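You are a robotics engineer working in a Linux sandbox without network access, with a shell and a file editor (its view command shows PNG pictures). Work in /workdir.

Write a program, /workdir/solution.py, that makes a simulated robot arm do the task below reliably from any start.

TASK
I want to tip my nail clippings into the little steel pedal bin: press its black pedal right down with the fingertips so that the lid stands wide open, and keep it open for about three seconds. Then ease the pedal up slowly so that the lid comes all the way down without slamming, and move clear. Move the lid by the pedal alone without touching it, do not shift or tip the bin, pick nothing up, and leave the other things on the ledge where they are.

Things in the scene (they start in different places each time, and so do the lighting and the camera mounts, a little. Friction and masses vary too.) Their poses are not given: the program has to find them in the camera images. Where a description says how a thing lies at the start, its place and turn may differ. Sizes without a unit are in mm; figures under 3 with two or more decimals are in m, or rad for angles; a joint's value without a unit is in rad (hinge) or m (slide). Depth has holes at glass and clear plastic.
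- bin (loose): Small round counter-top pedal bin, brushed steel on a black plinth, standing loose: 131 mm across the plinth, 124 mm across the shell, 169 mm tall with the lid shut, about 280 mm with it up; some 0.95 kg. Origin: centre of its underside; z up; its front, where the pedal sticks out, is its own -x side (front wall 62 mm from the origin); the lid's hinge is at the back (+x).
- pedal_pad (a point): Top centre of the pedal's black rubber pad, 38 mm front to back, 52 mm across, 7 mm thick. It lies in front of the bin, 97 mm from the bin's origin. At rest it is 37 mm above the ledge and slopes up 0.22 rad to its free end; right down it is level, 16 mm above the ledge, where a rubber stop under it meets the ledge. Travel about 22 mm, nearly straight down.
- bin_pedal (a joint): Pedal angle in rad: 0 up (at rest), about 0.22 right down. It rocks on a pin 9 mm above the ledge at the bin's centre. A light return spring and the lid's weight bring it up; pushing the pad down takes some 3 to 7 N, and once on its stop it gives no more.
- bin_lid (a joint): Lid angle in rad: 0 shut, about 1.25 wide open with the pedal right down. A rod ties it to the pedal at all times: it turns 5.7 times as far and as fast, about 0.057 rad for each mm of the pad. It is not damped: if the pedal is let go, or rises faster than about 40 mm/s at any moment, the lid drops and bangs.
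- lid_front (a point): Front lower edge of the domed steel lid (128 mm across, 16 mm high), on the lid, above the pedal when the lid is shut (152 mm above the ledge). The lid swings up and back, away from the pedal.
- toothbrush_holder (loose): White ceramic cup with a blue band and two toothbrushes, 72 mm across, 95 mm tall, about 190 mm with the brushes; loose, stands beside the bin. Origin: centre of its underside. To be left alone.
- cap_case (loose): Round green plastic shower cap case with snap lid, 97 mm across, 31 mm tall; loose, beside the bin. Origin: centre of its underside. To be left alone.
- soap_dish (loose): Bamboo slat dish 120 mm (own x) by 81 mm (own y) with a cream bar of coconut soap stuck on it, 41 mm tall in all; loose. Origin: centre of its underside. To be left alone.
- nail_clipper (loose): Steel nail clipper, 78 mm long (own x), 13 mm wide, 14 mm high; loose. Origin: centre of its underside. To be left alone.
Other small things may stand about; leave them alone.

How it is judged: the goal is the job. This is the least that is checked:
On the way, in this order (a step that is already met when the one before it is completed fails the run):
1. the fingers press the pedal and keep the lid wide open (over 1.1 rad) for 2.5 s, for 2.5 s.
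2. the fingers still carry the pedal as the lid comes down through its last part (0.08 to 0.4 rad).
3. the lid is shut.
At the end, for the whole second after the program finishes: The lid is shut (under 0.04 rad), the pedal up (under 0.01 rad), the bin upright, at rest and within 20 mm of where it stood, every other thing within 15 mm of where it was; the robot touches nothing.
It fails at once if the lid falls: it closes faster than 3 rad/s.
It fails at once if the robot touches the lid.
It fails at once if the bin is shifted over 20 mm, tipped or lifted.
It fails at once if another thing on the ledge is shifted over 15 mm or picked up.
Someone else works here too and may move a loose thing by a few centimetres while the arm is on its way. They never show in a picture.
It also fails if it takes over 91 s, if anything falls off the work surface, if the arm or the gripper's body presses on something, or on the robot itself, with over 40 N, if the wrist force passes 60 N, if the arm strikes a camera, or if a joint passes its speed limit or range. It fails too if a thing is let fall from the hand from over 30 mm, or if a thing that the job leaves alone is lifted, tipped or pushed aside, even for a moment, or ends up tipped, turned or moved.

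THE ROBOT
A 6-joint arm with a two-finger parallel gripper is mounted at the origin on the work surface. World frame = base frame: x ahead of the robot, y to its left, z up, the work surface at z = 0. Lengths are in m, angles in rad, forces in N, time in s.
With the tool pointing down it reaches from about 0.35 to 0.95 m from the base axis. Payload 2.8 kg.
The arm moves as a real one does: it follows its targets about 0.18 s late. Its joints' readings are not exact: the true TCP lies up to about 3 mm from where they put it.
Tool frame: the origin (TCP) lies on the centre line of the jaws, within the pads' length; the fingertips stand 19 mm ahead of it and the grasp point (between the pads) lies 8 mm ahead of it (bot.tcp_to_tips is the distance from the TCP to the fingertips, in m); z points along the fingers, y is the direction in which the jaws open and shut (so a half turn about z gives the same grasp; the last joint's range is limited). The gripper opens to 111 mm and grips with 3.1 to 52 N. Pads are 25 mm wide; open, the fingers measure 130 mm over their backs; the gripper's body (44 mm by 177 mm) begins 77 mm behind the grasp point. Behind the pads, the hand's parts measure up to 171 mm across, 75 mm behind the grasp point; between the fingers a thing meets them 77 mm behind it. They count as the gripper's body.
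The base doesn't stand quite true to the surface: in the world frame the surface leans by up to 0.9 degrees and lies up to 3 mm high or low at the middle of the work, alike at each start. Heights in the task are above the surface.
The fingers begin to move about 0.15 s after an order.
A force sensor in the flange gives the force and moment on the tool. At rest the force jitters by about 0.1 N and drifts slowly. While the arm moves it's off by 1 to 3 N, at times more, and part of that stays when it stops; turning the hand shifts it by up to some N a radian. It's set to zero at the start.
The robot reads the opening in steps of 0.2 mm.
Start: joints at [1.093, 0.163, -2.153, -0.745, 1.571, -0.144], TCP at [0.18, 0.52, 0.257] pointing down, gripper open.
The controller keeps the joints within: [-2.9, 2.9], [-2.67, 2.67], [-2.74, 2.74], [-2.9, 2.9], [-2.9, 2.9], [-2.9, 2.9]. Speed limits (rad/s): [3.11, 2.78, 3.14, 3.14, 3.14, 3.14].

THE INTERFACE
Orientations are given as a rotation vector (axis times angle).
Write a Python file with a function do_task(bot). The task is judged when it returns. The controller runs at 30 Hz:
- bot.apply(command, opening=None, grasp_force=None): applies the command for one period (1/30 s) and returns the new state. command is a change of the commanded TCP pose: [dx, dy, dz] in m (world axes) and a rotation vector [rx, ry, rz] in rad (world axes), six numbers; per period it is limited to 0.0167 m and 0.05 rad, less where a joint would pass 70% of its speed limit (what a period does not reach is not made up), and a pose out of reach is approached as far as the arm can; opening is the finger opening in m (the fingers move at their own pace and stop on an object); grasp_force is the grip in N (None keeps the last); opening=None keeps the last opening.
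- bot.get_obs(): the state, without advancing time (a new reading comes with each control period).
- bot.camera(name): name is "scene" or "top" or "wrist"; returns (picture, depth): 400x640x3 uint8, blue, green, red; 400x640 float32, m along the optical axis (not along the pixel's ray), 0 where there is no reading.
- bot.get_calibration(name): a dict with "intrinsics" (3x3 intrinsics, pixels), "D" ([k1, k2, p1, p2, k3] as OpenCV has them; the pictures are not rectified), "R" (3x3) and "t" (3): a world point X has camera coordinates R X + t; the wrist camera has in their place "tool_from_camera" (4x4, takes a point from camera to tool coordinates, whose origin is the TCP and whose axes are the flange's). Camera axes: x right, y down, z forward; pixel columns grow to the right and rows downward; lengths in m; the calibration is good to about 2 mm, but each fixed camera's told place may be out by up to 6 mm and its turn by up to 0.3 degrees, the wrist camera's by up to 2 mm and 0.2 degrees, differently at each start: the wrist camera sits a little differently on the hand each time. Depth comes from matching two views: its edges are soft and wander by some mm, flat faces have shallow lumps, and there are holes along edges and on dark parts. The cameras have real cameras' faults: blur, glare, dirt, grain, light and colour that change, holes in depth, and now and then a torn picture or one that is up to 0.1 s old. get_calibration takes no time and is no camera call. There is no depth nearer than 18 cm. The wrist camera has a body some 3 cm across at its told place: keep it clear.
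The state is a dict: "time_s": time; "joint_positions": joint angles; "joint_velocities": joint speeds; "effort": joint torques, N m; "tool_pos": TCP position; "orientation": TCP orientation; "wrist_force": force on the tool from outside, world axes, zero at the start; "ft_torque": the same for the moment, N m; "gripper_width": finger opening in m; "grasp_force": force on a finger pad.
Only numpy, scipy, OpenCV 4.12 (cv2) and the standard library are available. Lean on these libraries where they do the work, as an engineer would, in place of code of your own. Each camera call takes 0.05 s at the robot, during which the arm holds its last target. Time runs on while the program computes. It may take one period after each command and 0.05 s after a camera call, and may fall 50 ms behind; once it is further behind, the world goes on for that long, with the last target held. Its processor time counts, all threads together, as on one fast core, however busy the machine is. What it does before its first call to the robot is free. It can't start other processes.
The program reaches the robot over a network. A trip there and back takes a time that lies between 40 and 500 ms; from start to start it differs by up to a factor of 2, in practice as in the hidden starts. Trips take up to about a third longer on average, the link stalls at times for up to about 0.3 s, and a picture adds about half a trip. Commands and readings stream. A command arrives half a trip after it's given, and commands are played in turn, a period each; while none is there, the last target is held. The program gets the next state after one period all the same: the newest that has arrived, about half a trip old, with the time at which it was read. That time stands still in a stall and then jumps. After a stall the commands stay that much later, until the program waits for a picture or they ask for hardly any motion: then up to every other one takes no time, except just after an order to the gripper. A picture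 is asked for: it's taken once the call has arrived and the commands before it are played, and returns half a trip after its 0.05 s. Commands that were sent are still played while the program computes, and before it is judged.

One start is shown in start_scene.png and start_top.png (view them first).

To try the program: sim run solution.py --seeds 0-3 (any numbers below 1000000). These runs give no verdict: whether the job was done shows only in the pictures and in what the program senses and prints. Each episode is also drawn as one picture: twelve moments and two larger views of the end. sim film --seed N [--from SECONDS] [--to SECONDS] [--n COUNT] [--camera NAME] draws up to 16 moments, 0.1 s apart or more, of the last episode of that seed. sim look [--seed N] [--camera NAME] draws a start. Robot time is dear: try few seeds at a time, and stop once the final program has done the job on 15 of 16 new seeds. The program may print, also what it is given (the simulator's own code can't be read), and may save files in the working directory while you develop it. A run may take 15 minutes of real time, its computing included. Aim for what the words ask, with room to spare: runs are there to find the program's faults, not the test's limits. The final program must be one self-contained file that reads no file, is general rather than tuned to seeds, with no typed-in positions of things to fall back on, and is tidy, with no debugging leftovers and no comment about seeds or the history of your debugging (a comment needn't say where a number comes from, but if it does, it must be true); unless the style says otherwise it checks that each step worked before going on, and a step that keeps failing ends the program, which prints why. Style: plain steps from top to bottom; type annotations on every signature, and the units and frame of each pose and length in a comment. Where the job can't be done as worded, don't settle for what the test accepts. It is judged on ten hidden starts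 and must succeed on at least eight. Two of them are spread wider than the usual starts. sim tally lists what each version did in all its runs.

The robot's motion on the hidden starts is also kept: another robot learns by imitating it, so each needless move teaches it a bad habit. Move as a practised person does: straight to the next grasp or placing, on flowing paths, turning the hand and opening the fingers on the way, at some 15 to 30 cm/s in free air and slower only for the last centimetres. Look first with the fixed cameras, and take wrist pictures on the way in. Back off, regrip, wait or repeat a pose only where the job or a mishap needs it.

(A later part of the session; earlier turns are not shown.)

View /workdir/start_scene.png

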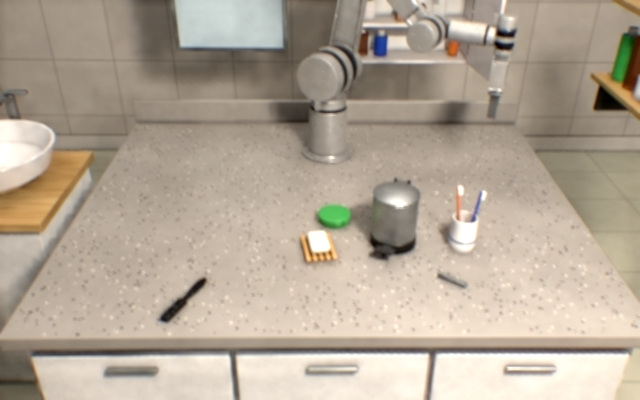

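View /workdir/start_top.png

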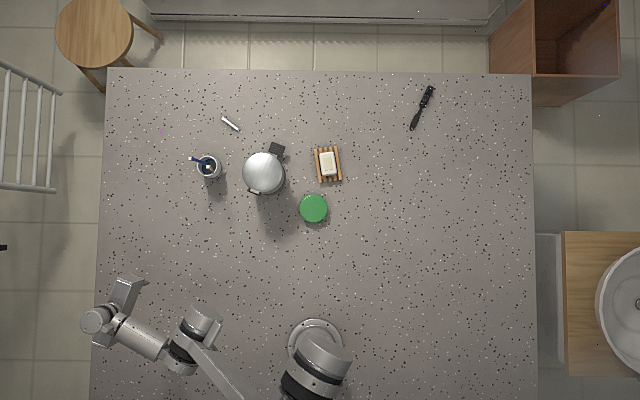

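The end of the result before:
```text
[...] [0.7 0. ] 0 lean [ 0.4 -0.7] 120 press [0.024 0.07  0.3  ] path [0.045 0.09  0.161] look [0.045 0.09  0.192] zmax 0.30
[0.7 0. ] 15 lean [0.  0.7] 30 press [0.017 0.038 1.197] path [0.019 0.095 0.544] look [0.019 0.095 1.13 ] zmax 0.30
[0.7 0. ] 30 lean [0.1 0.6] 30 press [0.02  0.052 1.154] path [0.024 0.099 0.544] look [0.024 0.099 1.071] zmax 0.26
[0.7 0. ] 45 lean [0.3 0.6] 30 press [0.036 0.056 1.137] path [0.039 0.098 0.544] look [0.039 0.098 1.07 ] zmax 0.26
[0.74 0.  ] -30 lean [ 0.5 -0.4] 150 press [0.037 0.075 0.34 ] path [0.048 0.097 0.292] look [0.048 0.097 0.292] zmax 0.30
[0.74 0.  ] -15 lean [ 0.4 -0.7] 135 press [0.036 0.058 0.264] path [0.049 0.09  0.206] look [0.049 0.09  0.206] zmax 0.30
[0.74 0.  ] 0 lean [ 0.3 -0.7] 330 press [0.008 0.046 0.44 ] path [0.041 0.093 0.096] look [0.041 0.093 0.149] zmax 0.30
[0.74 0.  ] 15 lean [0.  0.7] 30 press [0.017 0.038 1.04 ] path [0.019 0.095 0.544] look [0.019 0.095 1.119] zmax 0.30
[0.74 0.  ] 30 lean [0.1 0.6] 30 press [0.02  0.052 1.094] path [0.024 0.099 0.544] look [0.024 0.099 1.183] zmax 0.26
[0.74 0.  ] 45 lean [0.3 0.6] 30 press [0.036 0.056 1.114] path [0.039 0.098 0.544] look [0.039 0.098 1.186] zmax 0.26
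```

```bash
cd /workdir; cat solution.py wrap.txt > dev.py; sim run dev.py --seeds 9-11
```

```text
seed 9: ran (24.37 s, 0.45 s of it while the program computed)
  peaks (forces smoothed over 0.04 s; joint_speed as a share of its limit): {'wrist_N': 20.09, 'joint_speed': 0.27}
  printed:
    tag 48013
    Bin(origin=array([0.5875, 0.0025, 0.    ]), yaw=np.float64(-0.17453292519943295)) [ 0.70673024 -0.02307295  0.34906585] [-0.00392992 -0.00043571 -0.01433412]
    Bin(origin=array([ 0.58924753,  0.00071994, -0.0013827 ]), yaw=np.float64(-0.17453292519943295)) [-0.00048056 -0.00037177 -0.00150449]
    -0.0032000000000000153 1.25
    0.07500000000000001
seed 10: ran (23.27 s, 0.45 s of it while the program computed)
  peaks (forces smoothed over 0.04 s; joint_speed as a share of its limit): {'wrist_N': 20.0, 'joint_speed': 0.24}
  printed:
    tag 44251
    Bin(origin=array([ 0.5725, -0.0825,  0.    ]), yaw=np.float64(1.7802358370342162)) [-0.08316468  0.39125904  1.78023584] [ 0.00599293 -0.01004207 -0.00771648]
    Bin(origin=array([ 5.80880455e-01, -8.31017782e-02, -5.11050053e-04]), yaw=np.float64(1.8500490071139892)) [ 9.33409000e-05 -6.99350673e-04 -1.21463707e-03]
    -0.003466666666666682 1.125
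    0.0
seed 11: ran (25.16 s, 0.4 s of it while the program computed)
  peaks (forces smoothed over 0.04 s; joint_speed as a share of its limit): {'wrist_N': 21.5, 'joint_speed': 0.33}
  printed:
    tag 86826
    Bin(origin=array([ 0.5525, -0.0125,  0.    ]), yaw=np.float64(-3.036872898470133)) [-0.32463883 -0.73797671  1.15191731] [ 0.00887022 -0.00202857 -0.02839322]
    Bin(origin=array([ 0.56293488, -0.01871143, -0.00155384]), yaw=np.float64(-2.9670597283903604)) [ 3.75599168e-04 -4.89120694e-06 -1.71610653e-03]
    -0.004333333333333346 0.9
    0.0
seed 9 drawn, picture: /workdir/pics/film_26_9.png
seed 10 drawn, picture: /workdir/pics/film_26_10.png
seed 11 drawn, picture: /workdir/pics/film_26_11.png
3 run
```

View /workdir/pics/film_26_11.png

```bash
cd /workdir; cat > plot.py <<'E'
import sys,pickle,numpy as np,cv2
from scipy.spatial.transform import Rotation as Ro
rows=[]
for k in sys.argv[1:]:
    cal,L,P=pickle.load(open(f'd/r{k}.pkl','rb'))
    c=np.array([l[0] for l in L]);p=np.array([l[1]['tool_pos'] for l in L]);F=np.array([l[1]['wrist_force'] for l in L]);t=np.array([l[1]['time_s'] for l in L])
    i0=[x[3] for x in P if x[0]=='wrist'][0]
    im=np.full((500,1300,3),255,np.uint8);x=np.linspace(0,1299,len(L)-i0)
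    for g in range(0,500,50):im[g]=220
    for g in x[::30]:im[:,int(g)]=220
    z0=c[:,2].min()
    def ln(y,col):cv2.polylines(im,[np.int32(np.c_[x,np.clip(400-y[i0:],-10,600)])],False,col)
    ln((c[:,2]-z0)*1e4,(0,0,0));ln((p[:,2]-z0)*1e4,(150,150,150))
    for j,col in enumerate([(255,0,0),(0,160,0),(0,0,255)]):ln(F[:,j]*20-0,col)
    n,(rgb,d),o,_=[x for x in P if x[0]=='wrist'][-1]
    rows.append(np.hstack([im,np.vstack([rgb,np.zeros((100,640,3),np.uint8)])]))
cv2.imwrite('m.png',np.vstack(rows))
E
python3 plot.py 48013 44251 86826
```

View /workdir/m.png

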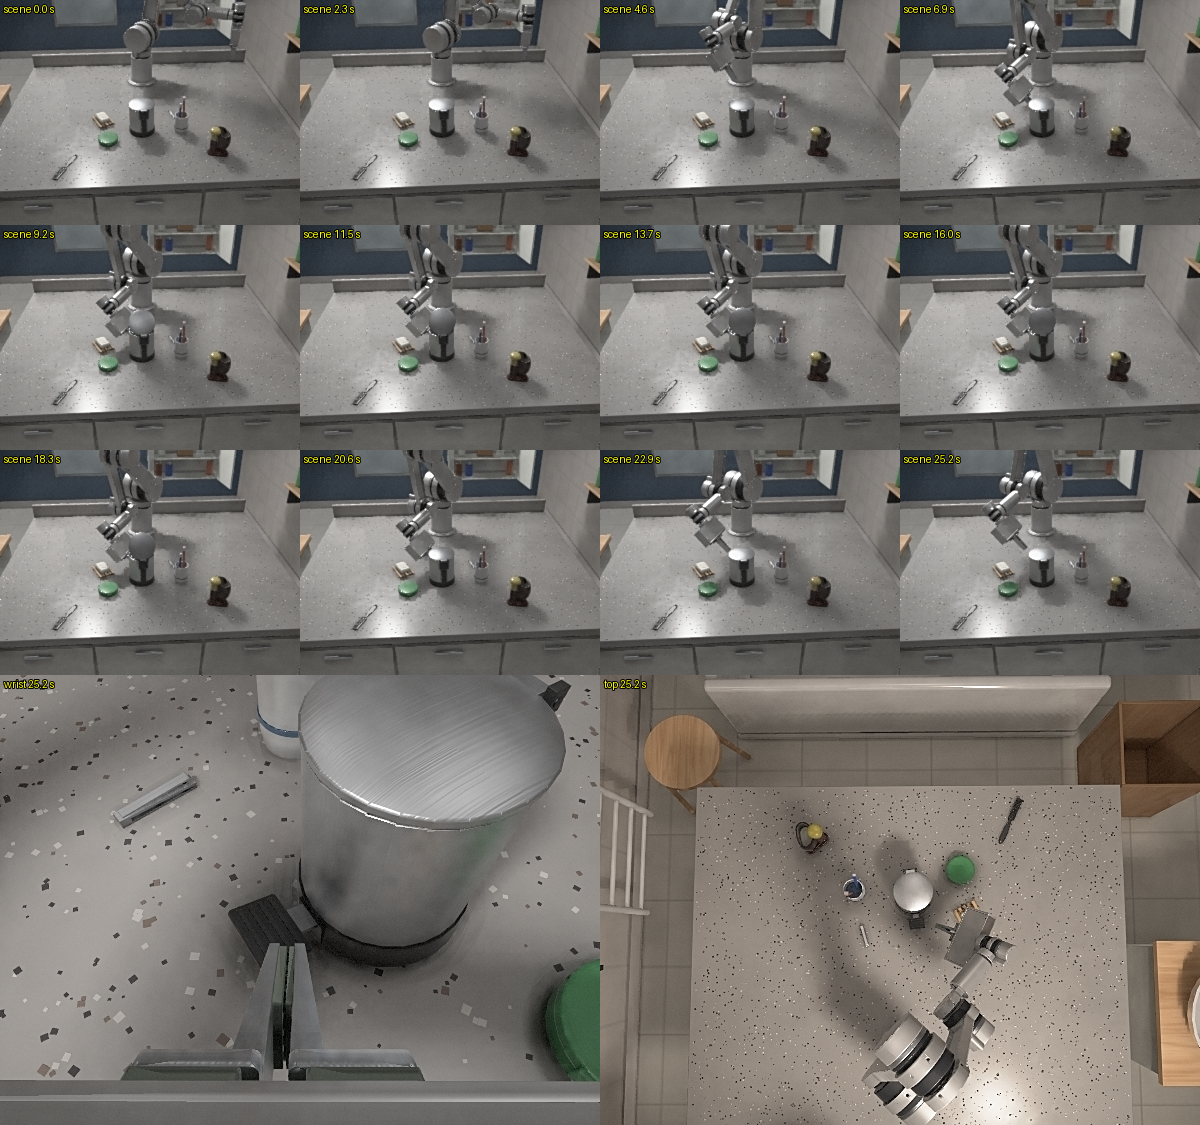

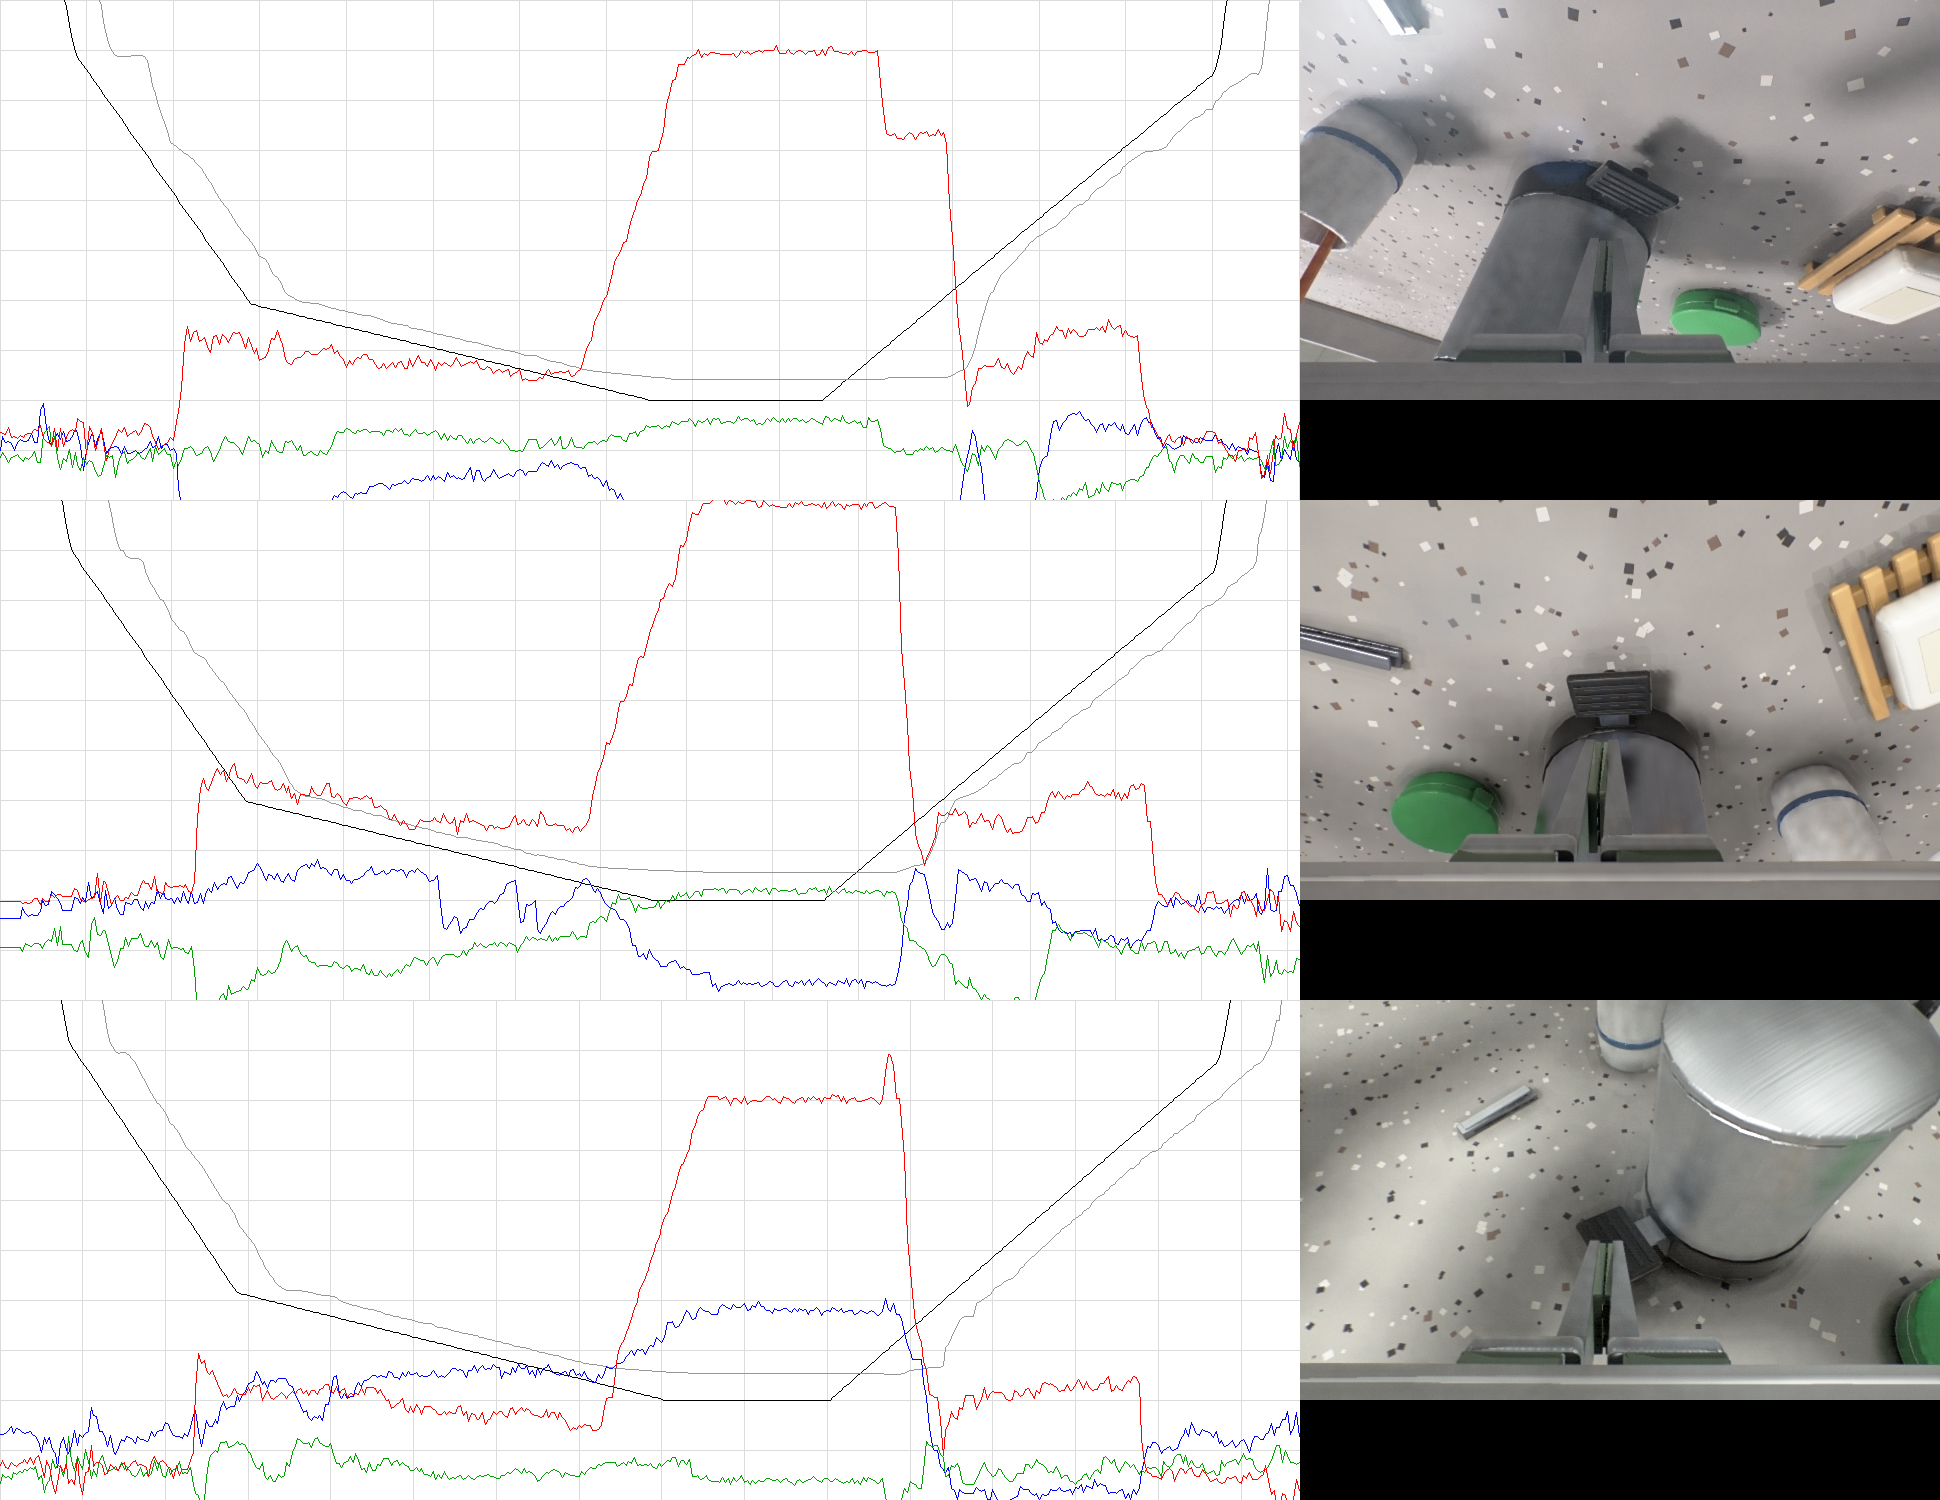

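```bash
cd /workdir; cat > an.py <<'E'
import sys,pickle,numpy as np,cv2,solution as S
np.set_printoptions(precision=2,suppress=True,linewidth=160)
class B:
    def __init__(s,cal,p):s.cal=cal;s.p=p
    def get_calibration(s,n):return s.cal[n]
    def camera(s,n):return s.p[1]
    def get_obs(s):return s.p[2]
def load(k):
    cal,L,P=pickle.load(open(f'd/r{k}.pkl','rb'));return cal,L,P
if __name__=='__main__':
  rows=[]
  for k in sys.argv[1:]:
    cal,L,P=load(k)
    c=np.array([l[0] for l in L]);p=np.array([l[1]['tool_pos'] for l in L]);F=np.array([l[1]['wrist_force'] for l in L]);t=np.array([l[1]['time_s'] for l in L])
    i=P[4][3]
    if k==sys.argv[1]:
        for j in list(range(P[2][3]+50,i,8))+list(range(i+28,i+85)):print(j,t[j].round(3),(c[j]-c[i])*1e3,(p[j]-c[i])*1e3,F[j])
    tt,u=np.unique(t[i:i+150],return_index=True);v=np.diff(p[i:i+150][u,2])/np.diff(tt);print(k,'vmax',np.sort(v)[-5:]*1e3)
    V=[S.View(B(cal,x),x[0]) for x in P]
    o=S.bin_origin_from_lid(V[0]);bn=S.look_closely(B(cal,P[2]),S.Bin(o,S.PEDAL_YAWS[S.pedal_scores(V[0],o).argmax()]))
    ims=[]
    for v in V[3:5]:
        X=v.points.copy();X[...,2]=v.height;X=X[np.isfinite(v.height)];Y=(X-np.r_[bn.origin[:2],0])@bn.axes();Y=Y[(abs(Y[:,1])<.05)&(abs(Y[:,0])<.2)&(Y[:,2]<.39)&(Y[:,2]>0)]
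        im=np.full((400,400,3),255,np.uint8);im[(399-Y[:,2]*1e3).astype(int),(200+Y[:,0]*1e3).astype(int)]=0
        cv2.line(im,(134,399-157),(int(134+130*np.cos(1.25)),int(399-157-130*np.sin(1.25))),(0,0,255));ims.append(im)
    rows.append(np.hstack(ims+[P[3][1][0][:,100:540],P[4][1][0][:,100:540]]))
  cv2.imwrite('m.png',np.vstack(rows))
E
python3 an.py 48013 44251 86826
```

View /workdir/m.png

```text
188 7.667 [-3.97  0.7  24.83] [-5.21  1.34 34.37] [-2.47 -2.99 -1.16]
196 7.933 [-3.08  0.54 21.55] [-6.9   1.47 26.82] [-2.21 -2.74 -2.13]
204 8.217 [-2.3   0.41 18.25] [-4.55  1.17 24.28] [-6.31 -2.31  2.91]
212 8.483 [-1.63  0.29 14.95] [-2.81  0.95 21.28] [-6.14 -3.06  3.17]
220 8.767 [-1.08  0.19 11.64] [-1.94  0.84 17.68] [-6.16 -2.25  3.31]
228 9.033 [-0.76  0.13  9.36] [-1.27  0.69 14.39] [-5.96 -2.24  1.97]
236 9.275 [-0.69  0.12  8.81] [-0.78  0.63 11.39] [-5.69 -2.64  2.78]
244 9.558 [-0.63  0.11  8.26] [-0.55  0.6   9.75] [-5.26 -2.78  2.4 ]
252 9.825 [-0.57  0.1   7.7 ] [-0.47  0.59  9.27] [-5.53 -2.48  2.62]
260 10.083 [-0.5   0.09  7.15] [-0.32 -0.09  8.73] [-4.92 -1.61  1.75]
268 10.325 [-0.45  0.08  6.59] [-0.28 -0.09  8.2 ] [-4.29 -1.56  1.75]
276 10.6 [-0.39  0.07  6.04] [-0.24 -0.09  7.58] [-4.2  -1.56  1.87]
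284 10.883 [-0.34  0.06  5.49] [-0.2 -0.1  7. ] [-4.06 -1.68  1.86]
292 11.167 [-0.29  0.05  4.93] [-0.17 -0.1   6.44] [-4.1  -1.66  1.87]
300 11.425 [-0.25  0.04  4.38] [-0.12 -0.11  5.88] [-3.64 -2.19  1.8 ]
308 11.675 [-0.21  0.04  3.82] [-0.08 -0.11  5.36] [-3.85 -1.86  1.57]
316 11.933 [-0.17  0.03  3.27] [-0.05 -0.12  4.81] [-3.82 -2.52  1.31]
324 12.117 [-0.13  0.02  2.71] [-0.03 -0.12  4.44] [-3.56 -1.97  0.98]
332 12.475 [-0.1   0.02  2.16] [ 0.02 -0.13  3.73] [-3.5  -1.84  1.44]
340 12.758 [-0.07  0.01  1.6 ] [ 0.07 -0.13  3.06] [-3.4  -2.43  1.95]
348 13.017 [-0.04  0.01  1.04] [ 0.13 -0.13  2.77] [-4.01 -2.07  5.16]
356 13.292 [-0.02  0.    0.49] [ 0.19 -0.13  2.5 ] [-5.44 -1.66  8.66]
364 13.567 [0. 0. 0.] [ 0.25 -0.13  2.27] [-6.7  -1.35 12.44]
372 13.825 [0. 0. 0.] [ 0.29 -0.14  2.07] [-8.18 -1.16 16.04]
380 14.1 [0. 0. 0.] [ 0.31 -0.14  2.01] [-8.49 -1.01 17.5 ]
388 14.367 [0. 0. 0.] [ 0.31 -0.14  2.01] [-8.59 -1.19 17.26]
422 16.408 [0. 0. 0.] [ 0.31 -0.13  2.01] [-8.58 -1.15 17.28]
423 16.442 [0. 0. 0.] [ 0.31 -0.14  2.01] [-8.33 -1.2  17.51]
424 16.45 [-0.01  0.    0.24] [ 0.31 -0.14  2.01] [-8.27 -0.83 17.22]
425 16.483 [-0.02  0.    0.49] [ 0.31 -0.14  2.01] [-8.49 -0.89 17.64]
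426 16.517 [-0.03  0.01  0.73] [ 0.31 -0.14  2.01] [-8.42 -1.09 17.65]
427 16.6 [-0.04  0.01  0.97] [ 0.31 -0.14  2.01] [-8.34 -0.93 17.42]
428 16.633 [-0.05  0.01  1.22] [ 0.31 -0.14  2.01] [-8.47 -0.98 17.42]
429 16.667 [-0.06  0.01  1.46] [ 0.31 -0.14  2.01] [-8.47 -1.05 17.38]
430 16.683 [-0.07  0.01  1.7 ] [ 0.31 -0.14  2.01] [-8.7  -0.78 17.31]
431 16.708 [-0.09  0.02  1.95] [ 0.31 -0.14  2.  ] [-8.41 -1.07 17.32]
432 16.742 [-0.1   0.02  2.19] [ 0.31 -0.14  2.01] [-8.25 -1.18 17.29]
433 16.792 [-0.12  0.02  2.43] [ 0.31 -0.14  2.  ] [-8.42 -1.13 17.4 ]
434 16.825 [-0.13  0.02  2.68] [ 0.31 -0.14  2.01] [-8.36 -1.02 17.24]
435 16.867 [-0.15  0.03  2.92] [ 0.31 -0.14  2.  ] [-8.43 -1.15 17.43]
436 16.9 [-0.16  0.03  3.16] [ 0.31 -0.13  2.01] [-8.47 -1.06 17.41]
437 16.917 [-0.18  0.03  3.41] [ 0.31 -0.14  2.01] [-8.5  -1.36 17.45]
438 16.917 [-0.2   0.03  3.65] [ 0.31 -0.14  2.01] [-8.5  -1.36 17.45]
439 16.95 [-0.21  0.04  3.89] [ 0.31 -0.14  2.01] [-8.66 -0.89 17.39]
440 16.983 [-0.23  0.04  4.13] [ 0.31 -0.13  2.01] [-8.24 -1.06 17.35]
441 17.017 [-0.25  0.04  4.38] [ 0.31 -0.14  2.01] [-8.67 -1.09 17.4 ]
442 17.05 [-0.27  0.05  4.62] [ 0.31 -0.14  2.01] [-8.41 -0.96 17.49]
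443 17.075 [-0.29  0.05  4.86] [ 0.35 -0.14  2.03] [-9.41 -1.46 15.85]
444 17.092 [-0.31  0.05  5.1 ] [ 0.45 -0.18  2.09] [-8.5  -2.28 14.45]
445 17.142 [-0.33  0.06  5.35] [ 0.61 -0.21  2.19] [-8.33 -2.39 13.34]
446 17.2 [-0.35  0.06  5.59] [ 0.62 -0.22  2.2 ] [-8.1  -2.43 13.21]
447 17.267 [-0.37  0.07  5.83] [ 0.62 -0.21  2.21] [-8.34 -2.48 13.23]
448 17.3 [-0.4   0.07  6.08] [ 0.62 -0.21  2.21] [-8.18 -2.64 13.35]
449 17.325 [-0.42  0.07  6.32] [ 0.62 -0.21  2.2 ] [-8.15 -2.57 13.08]
450 17.358 [-0.44  0.08  6.56] [ 0.62 -0.21  2.21] [-8.27 -2.56 13.09]
451 17.383 [-0.47  0.08  6.8 ] [ 0.62 -0.21  2.21] [-8.41 -2.42 13.01]
452 17.417 [-0.49  0.09  7.04] [ 0.62 -0.21  2.21] [-8.04 -2.72 13.22]
453 17.45 [-0.52  0.09  7.29] [ 0.62 -0.21  2.21] [-8.17 -2.73 13.37]
454 17.5 [-0.55  0.1   7.53] [ 0.62 -0.21  2.21] [-8.08 -2.72 13.25]
455 17.533 [-0.57  0.1   7.77] [ 0.62 -0.21  2.21] [-8.07 -2.5  13.05]
456 17.567 [-0.6   0.11  8.01] [ 0.62 -0.21  2.2 ] [-8.11 -2.57 13.17]
457 17.6 [-0.63  0.11  8.26] [ 0.62 -0.21  2.21] [-8.35 -2.44 13.37]
458 17.625 [-0.66  0.12  8.5 ] [ 0.62 -0.21  2.2 ] [-8.19 -2.51 13.31]
459 17.642 [-0.69  0.12  8.74] [ 0.62 -0.21  2.2 ] [-8.13 -2.31 13.42]
460 17.675 [-0.72  0.13  8.98] [ 0.62 -0.21  2.2 ] [-8.29 -2.48 13.18]
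461 17.725 [-0.75  0.13  9.22] [ 0.62 -0.21  2.21] [-8.17 -2.39 13.26]
462 17.758 [-0.78  0.14  9.47] [ 0.62 -0.21  2.21] [-8.16 -2.61 13.22]
463 17.783 [-0.81  0.14  9.71] [ 0.62 -0.21  2.21] [-8.12 -2.53 13.53]
464 17.817 [-0.84  0.15  9.95] [ 0.63 -0.21  2.21] [-8.31 -2.36 13.23]
465 17.85 [-0.87  0.15 10.19] [ 0.63 -0.21  2.21] [-8.05 -2.42 13.39]
466 17.9 [-0.91  0.16 10.43] [ 0.62 -0.21  2.22] [-8.18 -2.51 12.81]
467 17.933 [-0.94  0.17 10.68] [ 0.66 -0.22  2.34] [-7.52 -2.53  9.8 ]
468 17.95 [-0.97  0.17 10.92] [ 0.7  -0.23  2.44] [-6.69 -2.61  8.13]
469 17.983 [-1.01  0.18 11.16] [ 0.77 -0.24  2.63] [-6.57 -2.24  5.82]
470 18.017 [-1.04  0.18 11.4 ] [ 0.84 -0.24  2.81] [-5.86 -2.65  3.8 ]
471 18.05 [-1.08  0.19 11.64] [ 0.81 -0.25  2.96] [-4.57 -3.1   2.71]
472 18.083 [-1.12  0.2  11.88] [ 0.67 -0.23  3.08] [-3.5  -3.32  1.25]
473 18.117 [-1.15  0.2  12.12] [ 0.51 -0.21  3.31] [-2.79 -3.55 -0.31]
474 18.15 [-1.19  0.21 12.37] [ 0.32 -0.19  3.75] [-2.43 -3.29 -0.22]
475 18.183 [-1.23  0.22 12.61] [ 0.2  -0.18  4.46] [-1.51 -2.68  0.62]
476 18.217 [-1.27  0.22 12.85] [ 0.17 -0.17  5.39] [-1.88 -2.75  0.82]
477 18.258 [-1.31  0.23 13.09] [ 0.17 -0.18  6.73] [-2.81 -3.27  1.56]
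478 18.292 [-1.35  0.24 13.33] [ 0.17 -0.17  7.85] [-3.36 -2.25  1.55]
48013 vmax [27.83 28.33 31.62 32.31 33.46]
44251 vmax [18.56 20.02 20.64 22.42 22.92]
86826 vmax [15.4  16.74 17.98 19.56 20.57]
```

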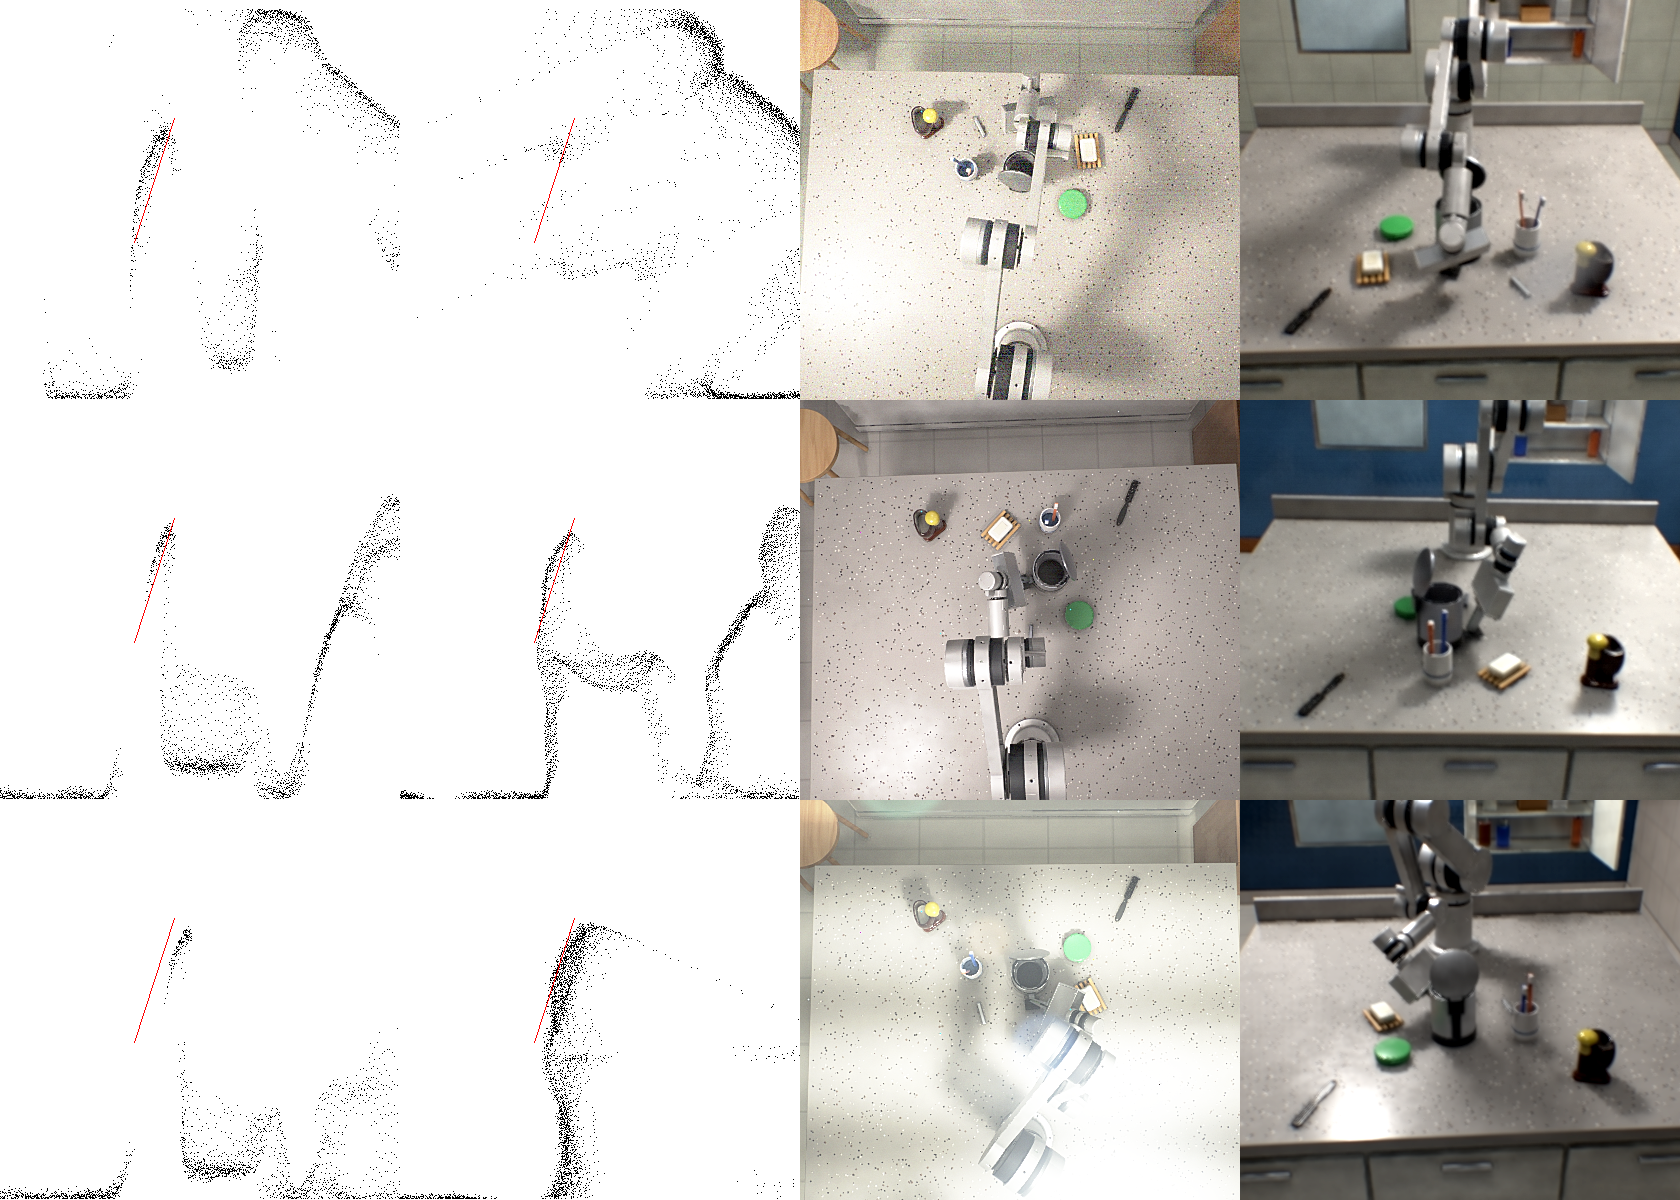

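```bash
cd /workdir; cat > jt.py <<'E'
import sys,numpy as np,cv2
from an import load
from scipy.spatial.transform import Rotation as Ro
def ik(p,R):
    z=R[:,2];W=p-.2128*z;q1=np.arctan2(W[1],W[0])-np.arcsin(.0791/np.hypot(*W[:2]));ah=np.array([np.cos(q1),np.sin(q1),0]);n=np.array([-ah[1],ah[0],0])
    a=np.cross(z,n);a/=np.linalg.norm(a);J=W-.2191*a-.0791*n;o,r=J@ah,J[2]-.2974
    b=np.arccos((o*o+r*r-.4162**2-.3506**2)/(2*.4162*.3506));q2=np.arctan2(o,r)-np.arctan2(.3506*np.sin(b),.4162+.3506*np.cos(b))
    return np.array([q1,q2,-b,np.arctan2(a@ah,a[2])-q2-b,np.arccos(-z@n),np.arctan2(-R[:,1]@a,R[:,0]@a)])
rows=[]
for k in sys.argv[1:]:
    cal,L,P=load(k);i0=[x[3] for x in P if x[0]=='wrist'][0]+35;L=L[i0:-25]
    R=Ro.from_rotvec(np.median([l[1]['orientation'] for l in L],0)).as_matrix()
    qc=np.array([ik(l[0],R) for l in L]);q=np.array([l[1]['joint_positions'] for l in L]);e=np.array([l[1]['effort'] for l in L]);t=np.array([l[1]['time_s'] for l in L])
    row=[]
    for j in (1,2,3):
        im=np.full((500,660,3),255,np.uint8);x=np.linspace(0,659,len(L))
        for g in range(0,500,50):im[g]=220
        for g in x[::30]:im[:,int(g)]=220
        m=len(L)*6//10
        def ln(y,col):cv2.polylines(im,[np.int32(np.c_[x,np.clip(250-y,-10,600)])],False,col)
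        ln((qc[:,j]-qc[m,j])*1e4,(0,0,0));ln((q[:,j]-qc[m,j])*1e4,(0,160,0));ln((e[:,j]-e[m,j])*(10,20,50)[j-1],(0,0,255));row.append(im)
    rows.append(np.hstack(row))
cv2.imwrite('m.png',np.vstack(rows))
E
python3 jt.py 48013 44251 86826
```

View /workdir/m.png

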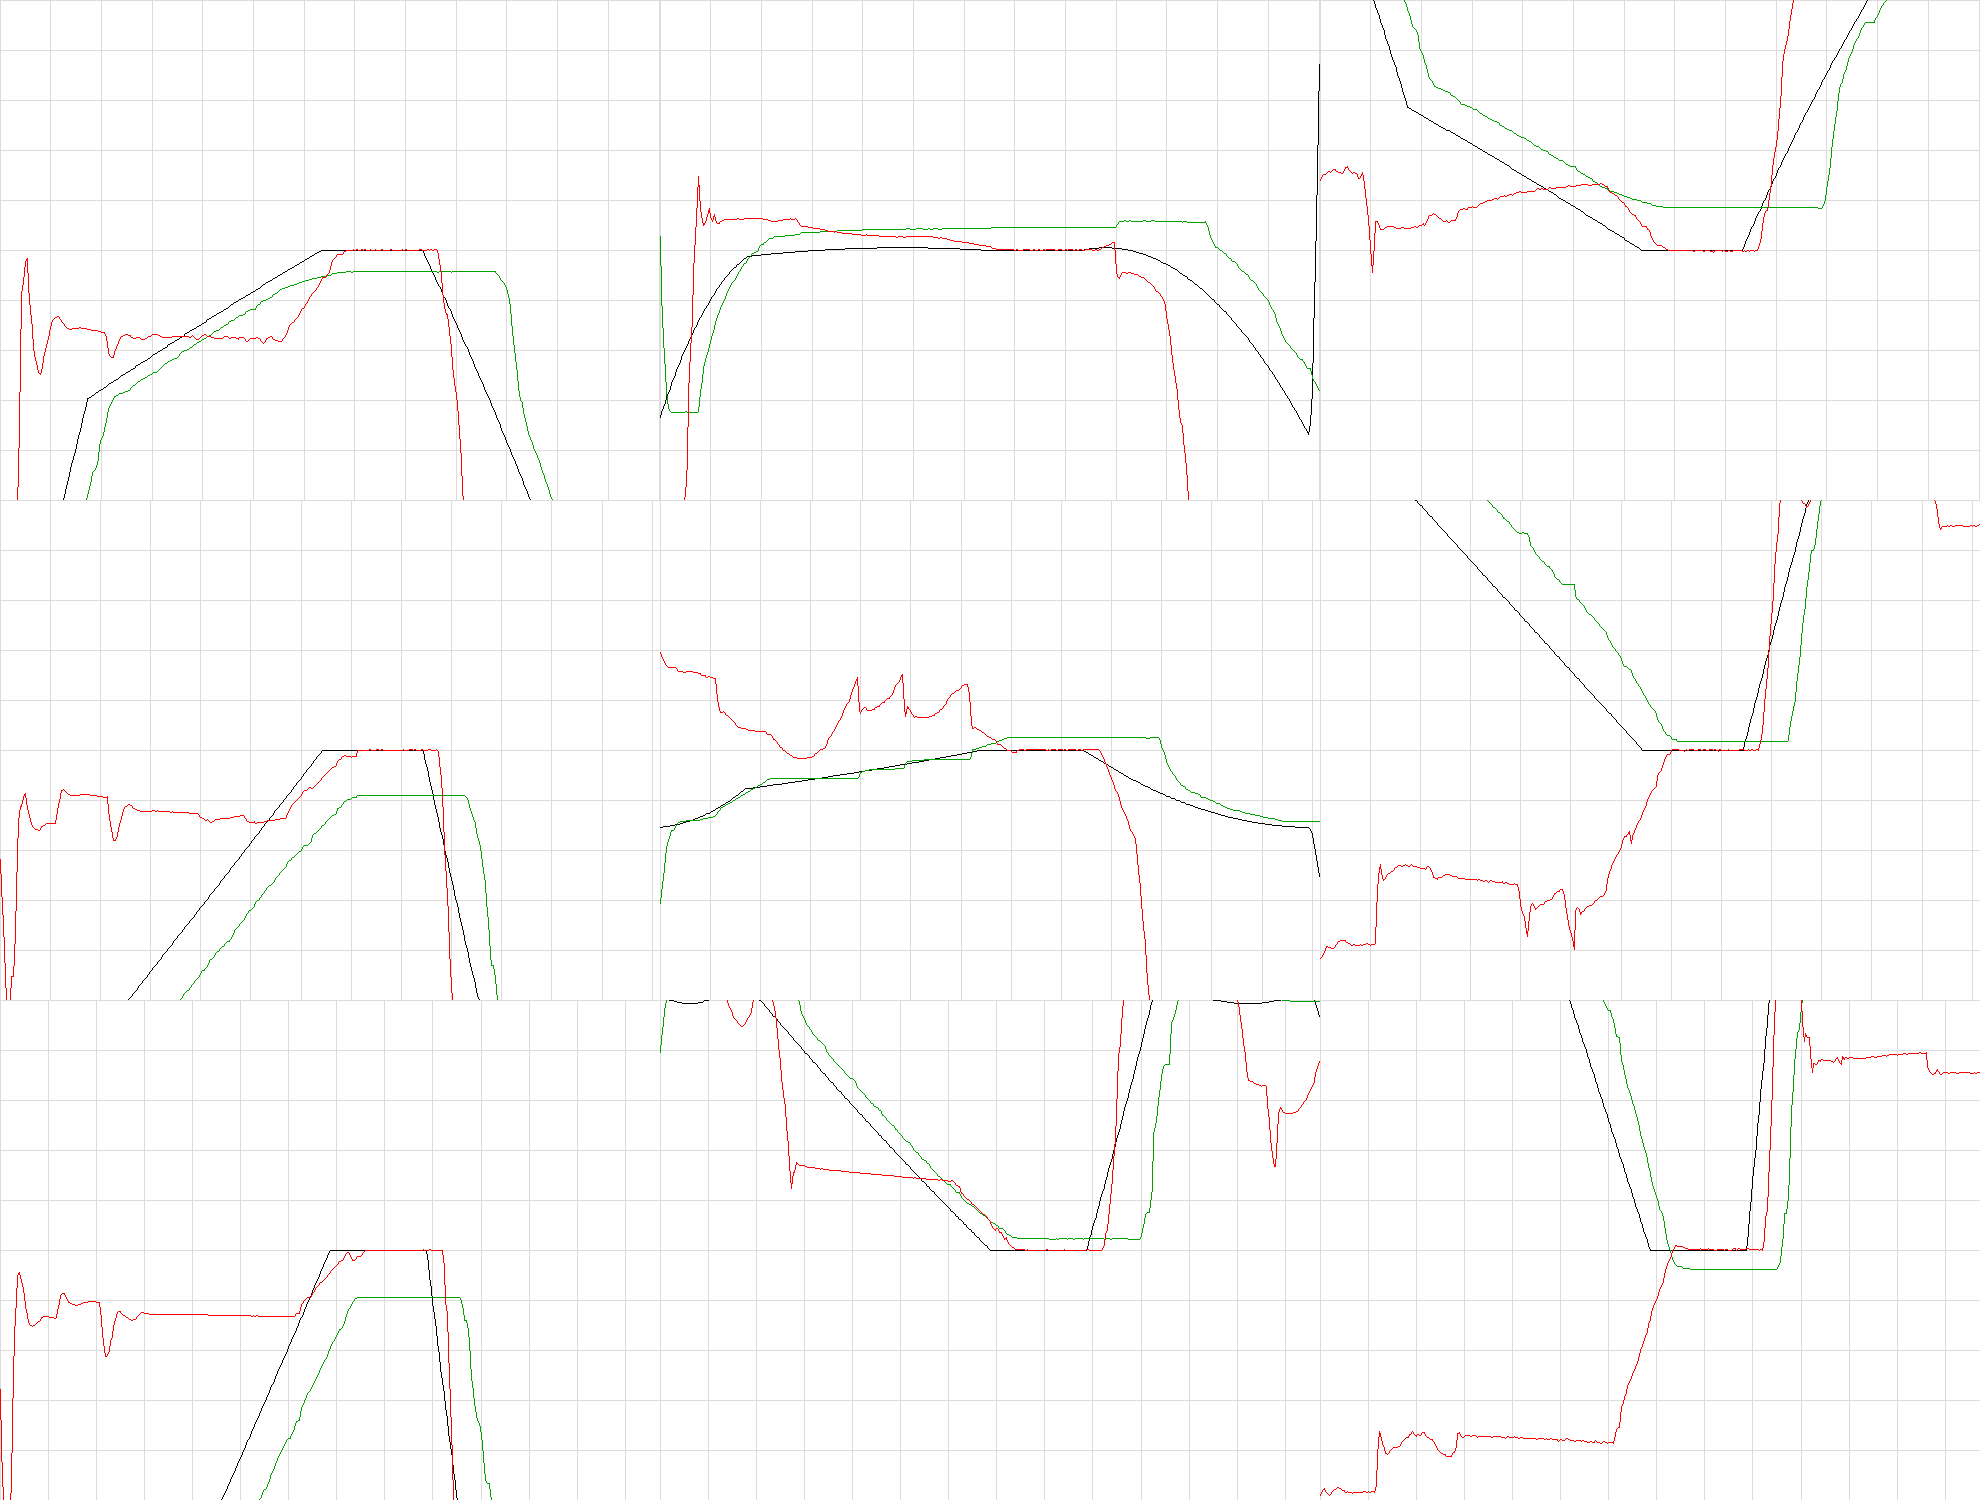

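```bash
cd /workdir; cat > jt2.py <<'E'
import sys;k=sys.argv[1];a,b,st=map(int,sys.argv[2:5]);sys.argv=sys.argv[:1]
exec(open('jt.py').read().split('rows=')[0])
np.set_printoptions(precision=1,suppress=True,linewidth=170)
cal,L,P=load(k);R=Ro.from_rotvec(np.median([l[1]['orientation'] for l in L[200:-30]],0)).as_matrix()
q0=L[a][1]['joint_positions']
for j in range(a,b,st):
    o=L[j][1];print(j,'%.2f'%o['time_s'],(ik(L[j][0],R)-q0)[1:4]*1e3,(o['joint_positions']-q0)[1:4]*1e3,o['effort'][1:4],o['joint_velocities'][1:4]*1e3,'z %.2f F %.1f'%(o['tool_pos'][2]*1e3,o['wrist_force'][2]))
E
python3 jt2.py 48013 420 510 2
```

```text
420 16.37 [ 2.2 -2.3 -4.3] [0. 0. 0.] [-14.6  27.3  -8.4] [3.3 1.7 2.4] z 36.96 F 17.5
422 16.41 [ 2.2 -2.3 -4.3] [ 0. -0. -0.] [-14.5  27.4  -8.4] [ 0.  -1.9  0.8] z 36.96 F 17.3
424 16.45 [ 1.8 -2.2 -3.9] [-0. -0.  0.] [-14.5  27.3  -8.4] [-0.7 -1.5  2. ] z 36.96 F 17.2
426 16.52 [ 1.1 -2.2 -3.1] [ 0. -0. -0.] [-14.5  27.4  -8.4] [-1.  -0.4  1.5] z 36.96 F 17.7
428 16.63 [ 0.4 -2.1 -2.3] [-0. -0. -0.] [-14.5  27.4  -8.4] [-0.8 -0.2  1.9] z 36.96 F 17.4
430 16.68 [-0.3 -2.1 -1.6] [-0. -0.  0.] [-14.5  27.4  -8.4] [-1.1 -0.5  0.8] z 36.96 F 17.3
432 16.74 [-1.1 -2.1 -0.8] [-0. -0.  0.] [-14.6  27.3  -8.4] [ 0.1 -0.5  0.6] z 36.97 F 17.3
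434 16.82 [-1.8 -2.  -0.1] [ 0. -0.  0.] [-16.9  27.4  -8.1] [-0.6  1.5 -0.4] z 36.96 F 17.2
436 16.90 [-2.5 -2.   0.7] [-0. -0. -0.] [-20.2  27.5  -7.7] [ 1.6  0.9 -0.9] z 36.96 F 17.4
438 16.92 [-3.3 -2.   1.4] [-0.  0.  0.] [-21.   27.6  -7.6] [-1.5 -0.4 -1.9] z 36.97 F 17.5
440 16.98 [-4.  -2.   2.1] [-0. -0.  0.] [-24.3  27.7  -7. ] [ 0.9  0.7 -1.3] z 36.97 F 17.4
442 17.05 [-4.8 -2.1  2.9] [-0. -0.  0.] [-27.8  27.7  -6.5] [-0.6 -2.   1.8] z 36.96 F 17.5
444 17.09 [-5.5 -2.1  3.6] [ 0.   0.3 -0. ] [-30.   26.   -6.1] [-1.  10.6 -3.5] z 37.04 F 14.4
446 17.20 [-6.3 -2.1  4.3] [0.  0.7 0. ] [-35.5  26.2  -5.2] [-1.4  0.3  1.8] z 37.16 F 13.2
448 17.30 [-7.  -2.2  5. ] [0.  0.7 0. ] [-40.3  26.2  -4.4] [-1.6  0.1  1.4] z 37.16 F 13.3
450 17.36 [-7.8 -2.3  5.7] [0.  0.7 0. ] [-42.2  26.2  -4. ] [-1.1  2.2 -1.3] z 37.16 F 13.1
452 17.42 [-8.6 -2.3  6.4] [0.  0.7 0. ] [-44.8  26.2  -3.6] [ 1.   0.6 -2.7] z 37.16 F 13.2
454 17.50 [-9.4 -2.4  7.1] [ 0.   0.7 -0. ] [-49.1  26.1  -3. ] [-0.4  0.1  0.6] z 37.16 F 13.3
456 17.57 [-10.1  -2.5   7.8] [0.  0.7 0. ] [-52.7  26.1  -2.5] [ 1.1  1.5 -0.8] z 37.16 F 13.2
458 17.62 [-10.9  -2.6   8.5] [0.  0.7 0. ] [-55.9  26.   -2. ] [1.7 1.4 0.8] z 37.16 F 13.3
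460 17.68 [-11.7  -2.7   9.1] [0.  0.7 0. ] [-58.7  25.9  -1.6] [ 1.6  0.5 -1.8] z 37.16 F 13.2
462 17.76 [-12.5  -2.9   9.8] [0.  0.7 0. ] [-63.4  25.7  -0.9] [ 0.4 -0.9  1.2] z 37.16 F 13.2
464 17.82 [-13.3  -3.   10.5] [ 0.   0.7 -0. ] [-66.6  25.6  -0.4] [-0.2 -2.9  2.4] z 37.16 F 13.2
466 17.90 [-14.1  -3.1  11.1] [0.  0.7 0. ] [-69.9  25.4   0.3] [-3.8 -3.1  1.3] z 37.17 F 12.8
468 17.95 [-14.9  -3.3  11.8] [-0.3  0.6 -0. ] [-69.1  25.2   0.7] [-8.6 -1.4 -1.4] z 37.39 F 8.1
470 18.02 [-15.7  -3.5  12.4] [-0.9  0.6 -0. ] [-70.5  25.    1.2] [-7.6  0.   0.9] z 37.77 F 3.8
472 18.08 [-16.5  -3.6  13.1] [-1.3  0.6  0.9] [-75.2  24.6   1.1] [-6.9 -0.4 19.4] z 38.04 F 1.3
474 18.15 [-17.4  -3.8  13.7] [-2.4  0.6  3. ] [-80.4  23.5   1.5] [-27.5   1.3  38.2] z 38.71 F -0.2
476 18.22 [-18.2  -4.   14.3] [-4.8  0.6  5.6] [-77.1  22.3   1.6] [-45.    0.7  38.9] z 40.34 F 0.8
478 18.29 [-19.   -4.2  15. ] [-8.6  0.6  8.7] [-71.4  20.9   1.1] [-50.1  -2.6  40.4] z 42.80 F 1.6
480 18.36 [-19.9  -4.4  15.6] [-11.6   0.6  11.3] [-68.8  19.5   0.5] [-39.    1.   34.1] z 44.80 F 1.7
482 18.40 [-20.7  -4.7  16.2] [-13.1   0.6  12.5] [-68.7  18.6   0.2] [-31.2  -1.   24.4] z 45.78 F 1.7
484 18.47 [-21.6  -4.9  16.8] [-14.8   0.6  13.6] [-69.6  17.    0.4] [-19.8  -1.   10.5] z 46.92 F 2.1
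486 18.55 [-22.4  -5.2  17.4] [-16.2   0.6  14.8] [-71.2  14.9   0.3] [-14.9   0.2  13.2] z 47.84 F 1.6
488 18.62 [-23.3  -5.4  18. ] [-17.    0.6  15.7] [-72.2  13.    0.3] [-13.4   1.5  12.6] z 48.41 F 1.4
490 18.69 [-24.1  -5.7  18.6] [-18.    0.6  16.5] [-72.5  10.8   0.3] [-13.    0.9  11. ] z 49.04 F 1.5
492 18.76 [-25.   -6.   19.2] [-18.9   0.6  17.3] [-72.3   8.7   0.3] [-13.5  -0.9  10.7] z 49.64 F 1.5
494 18.83 [-25.9  -6.2  19.8] [-20.    0.6  18. ] [-72.    6.1   0.3] [-13.8   0.8  10.7] z 50.35 F 2.4
496 18.89 [-26.7  -6.5  20.4] [-20.8   0.6  18.5] [-71.9   3.9   0.4] [-15.8   0.7   5.1] z 50.92 F 2.1
498 18.97 [-27.6  -6.9  20.9] [-22.   -0.4  18.5] [-70.6   5.4   1.2] [-17.2 -16.7   0.4] z 51.36 F 2.9
500 19.03 [-28.5  -7.2  21.5] [-22.9  -1.3  18.5] [-70.1   4.9   1.9] [-13.5 -11.2   0.7] z 51.74 F 3.0
502 19.10 [-29.4  -7.5  22.1] [-23.9  -2.   18.9] [-69.9   4.5   1.9] [-13.1  -6.8  23.2] z 52.15 F 3.2
504 19.14 [-30.3  -7.8  22.6] [-24.4  -2.2  19.6] [-69.7   4.    1.9] [-13.8  -3.5   9.5] z 52.44 F 3.7
506 19.21 [-31.2  -8.2  23.2] [-25.3  -2.4  20.3] [-69.5   3.9   1.9] [-11.9  -1.    9.3] z 52.97 F 3.5
508 19.28 [-32.1  -8.6  23.7] [-26.3  -2.7  21. ] [-69.5   4.    1.9] [-14.2  -3.7  11.2] z 53.52 F 3.6
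```

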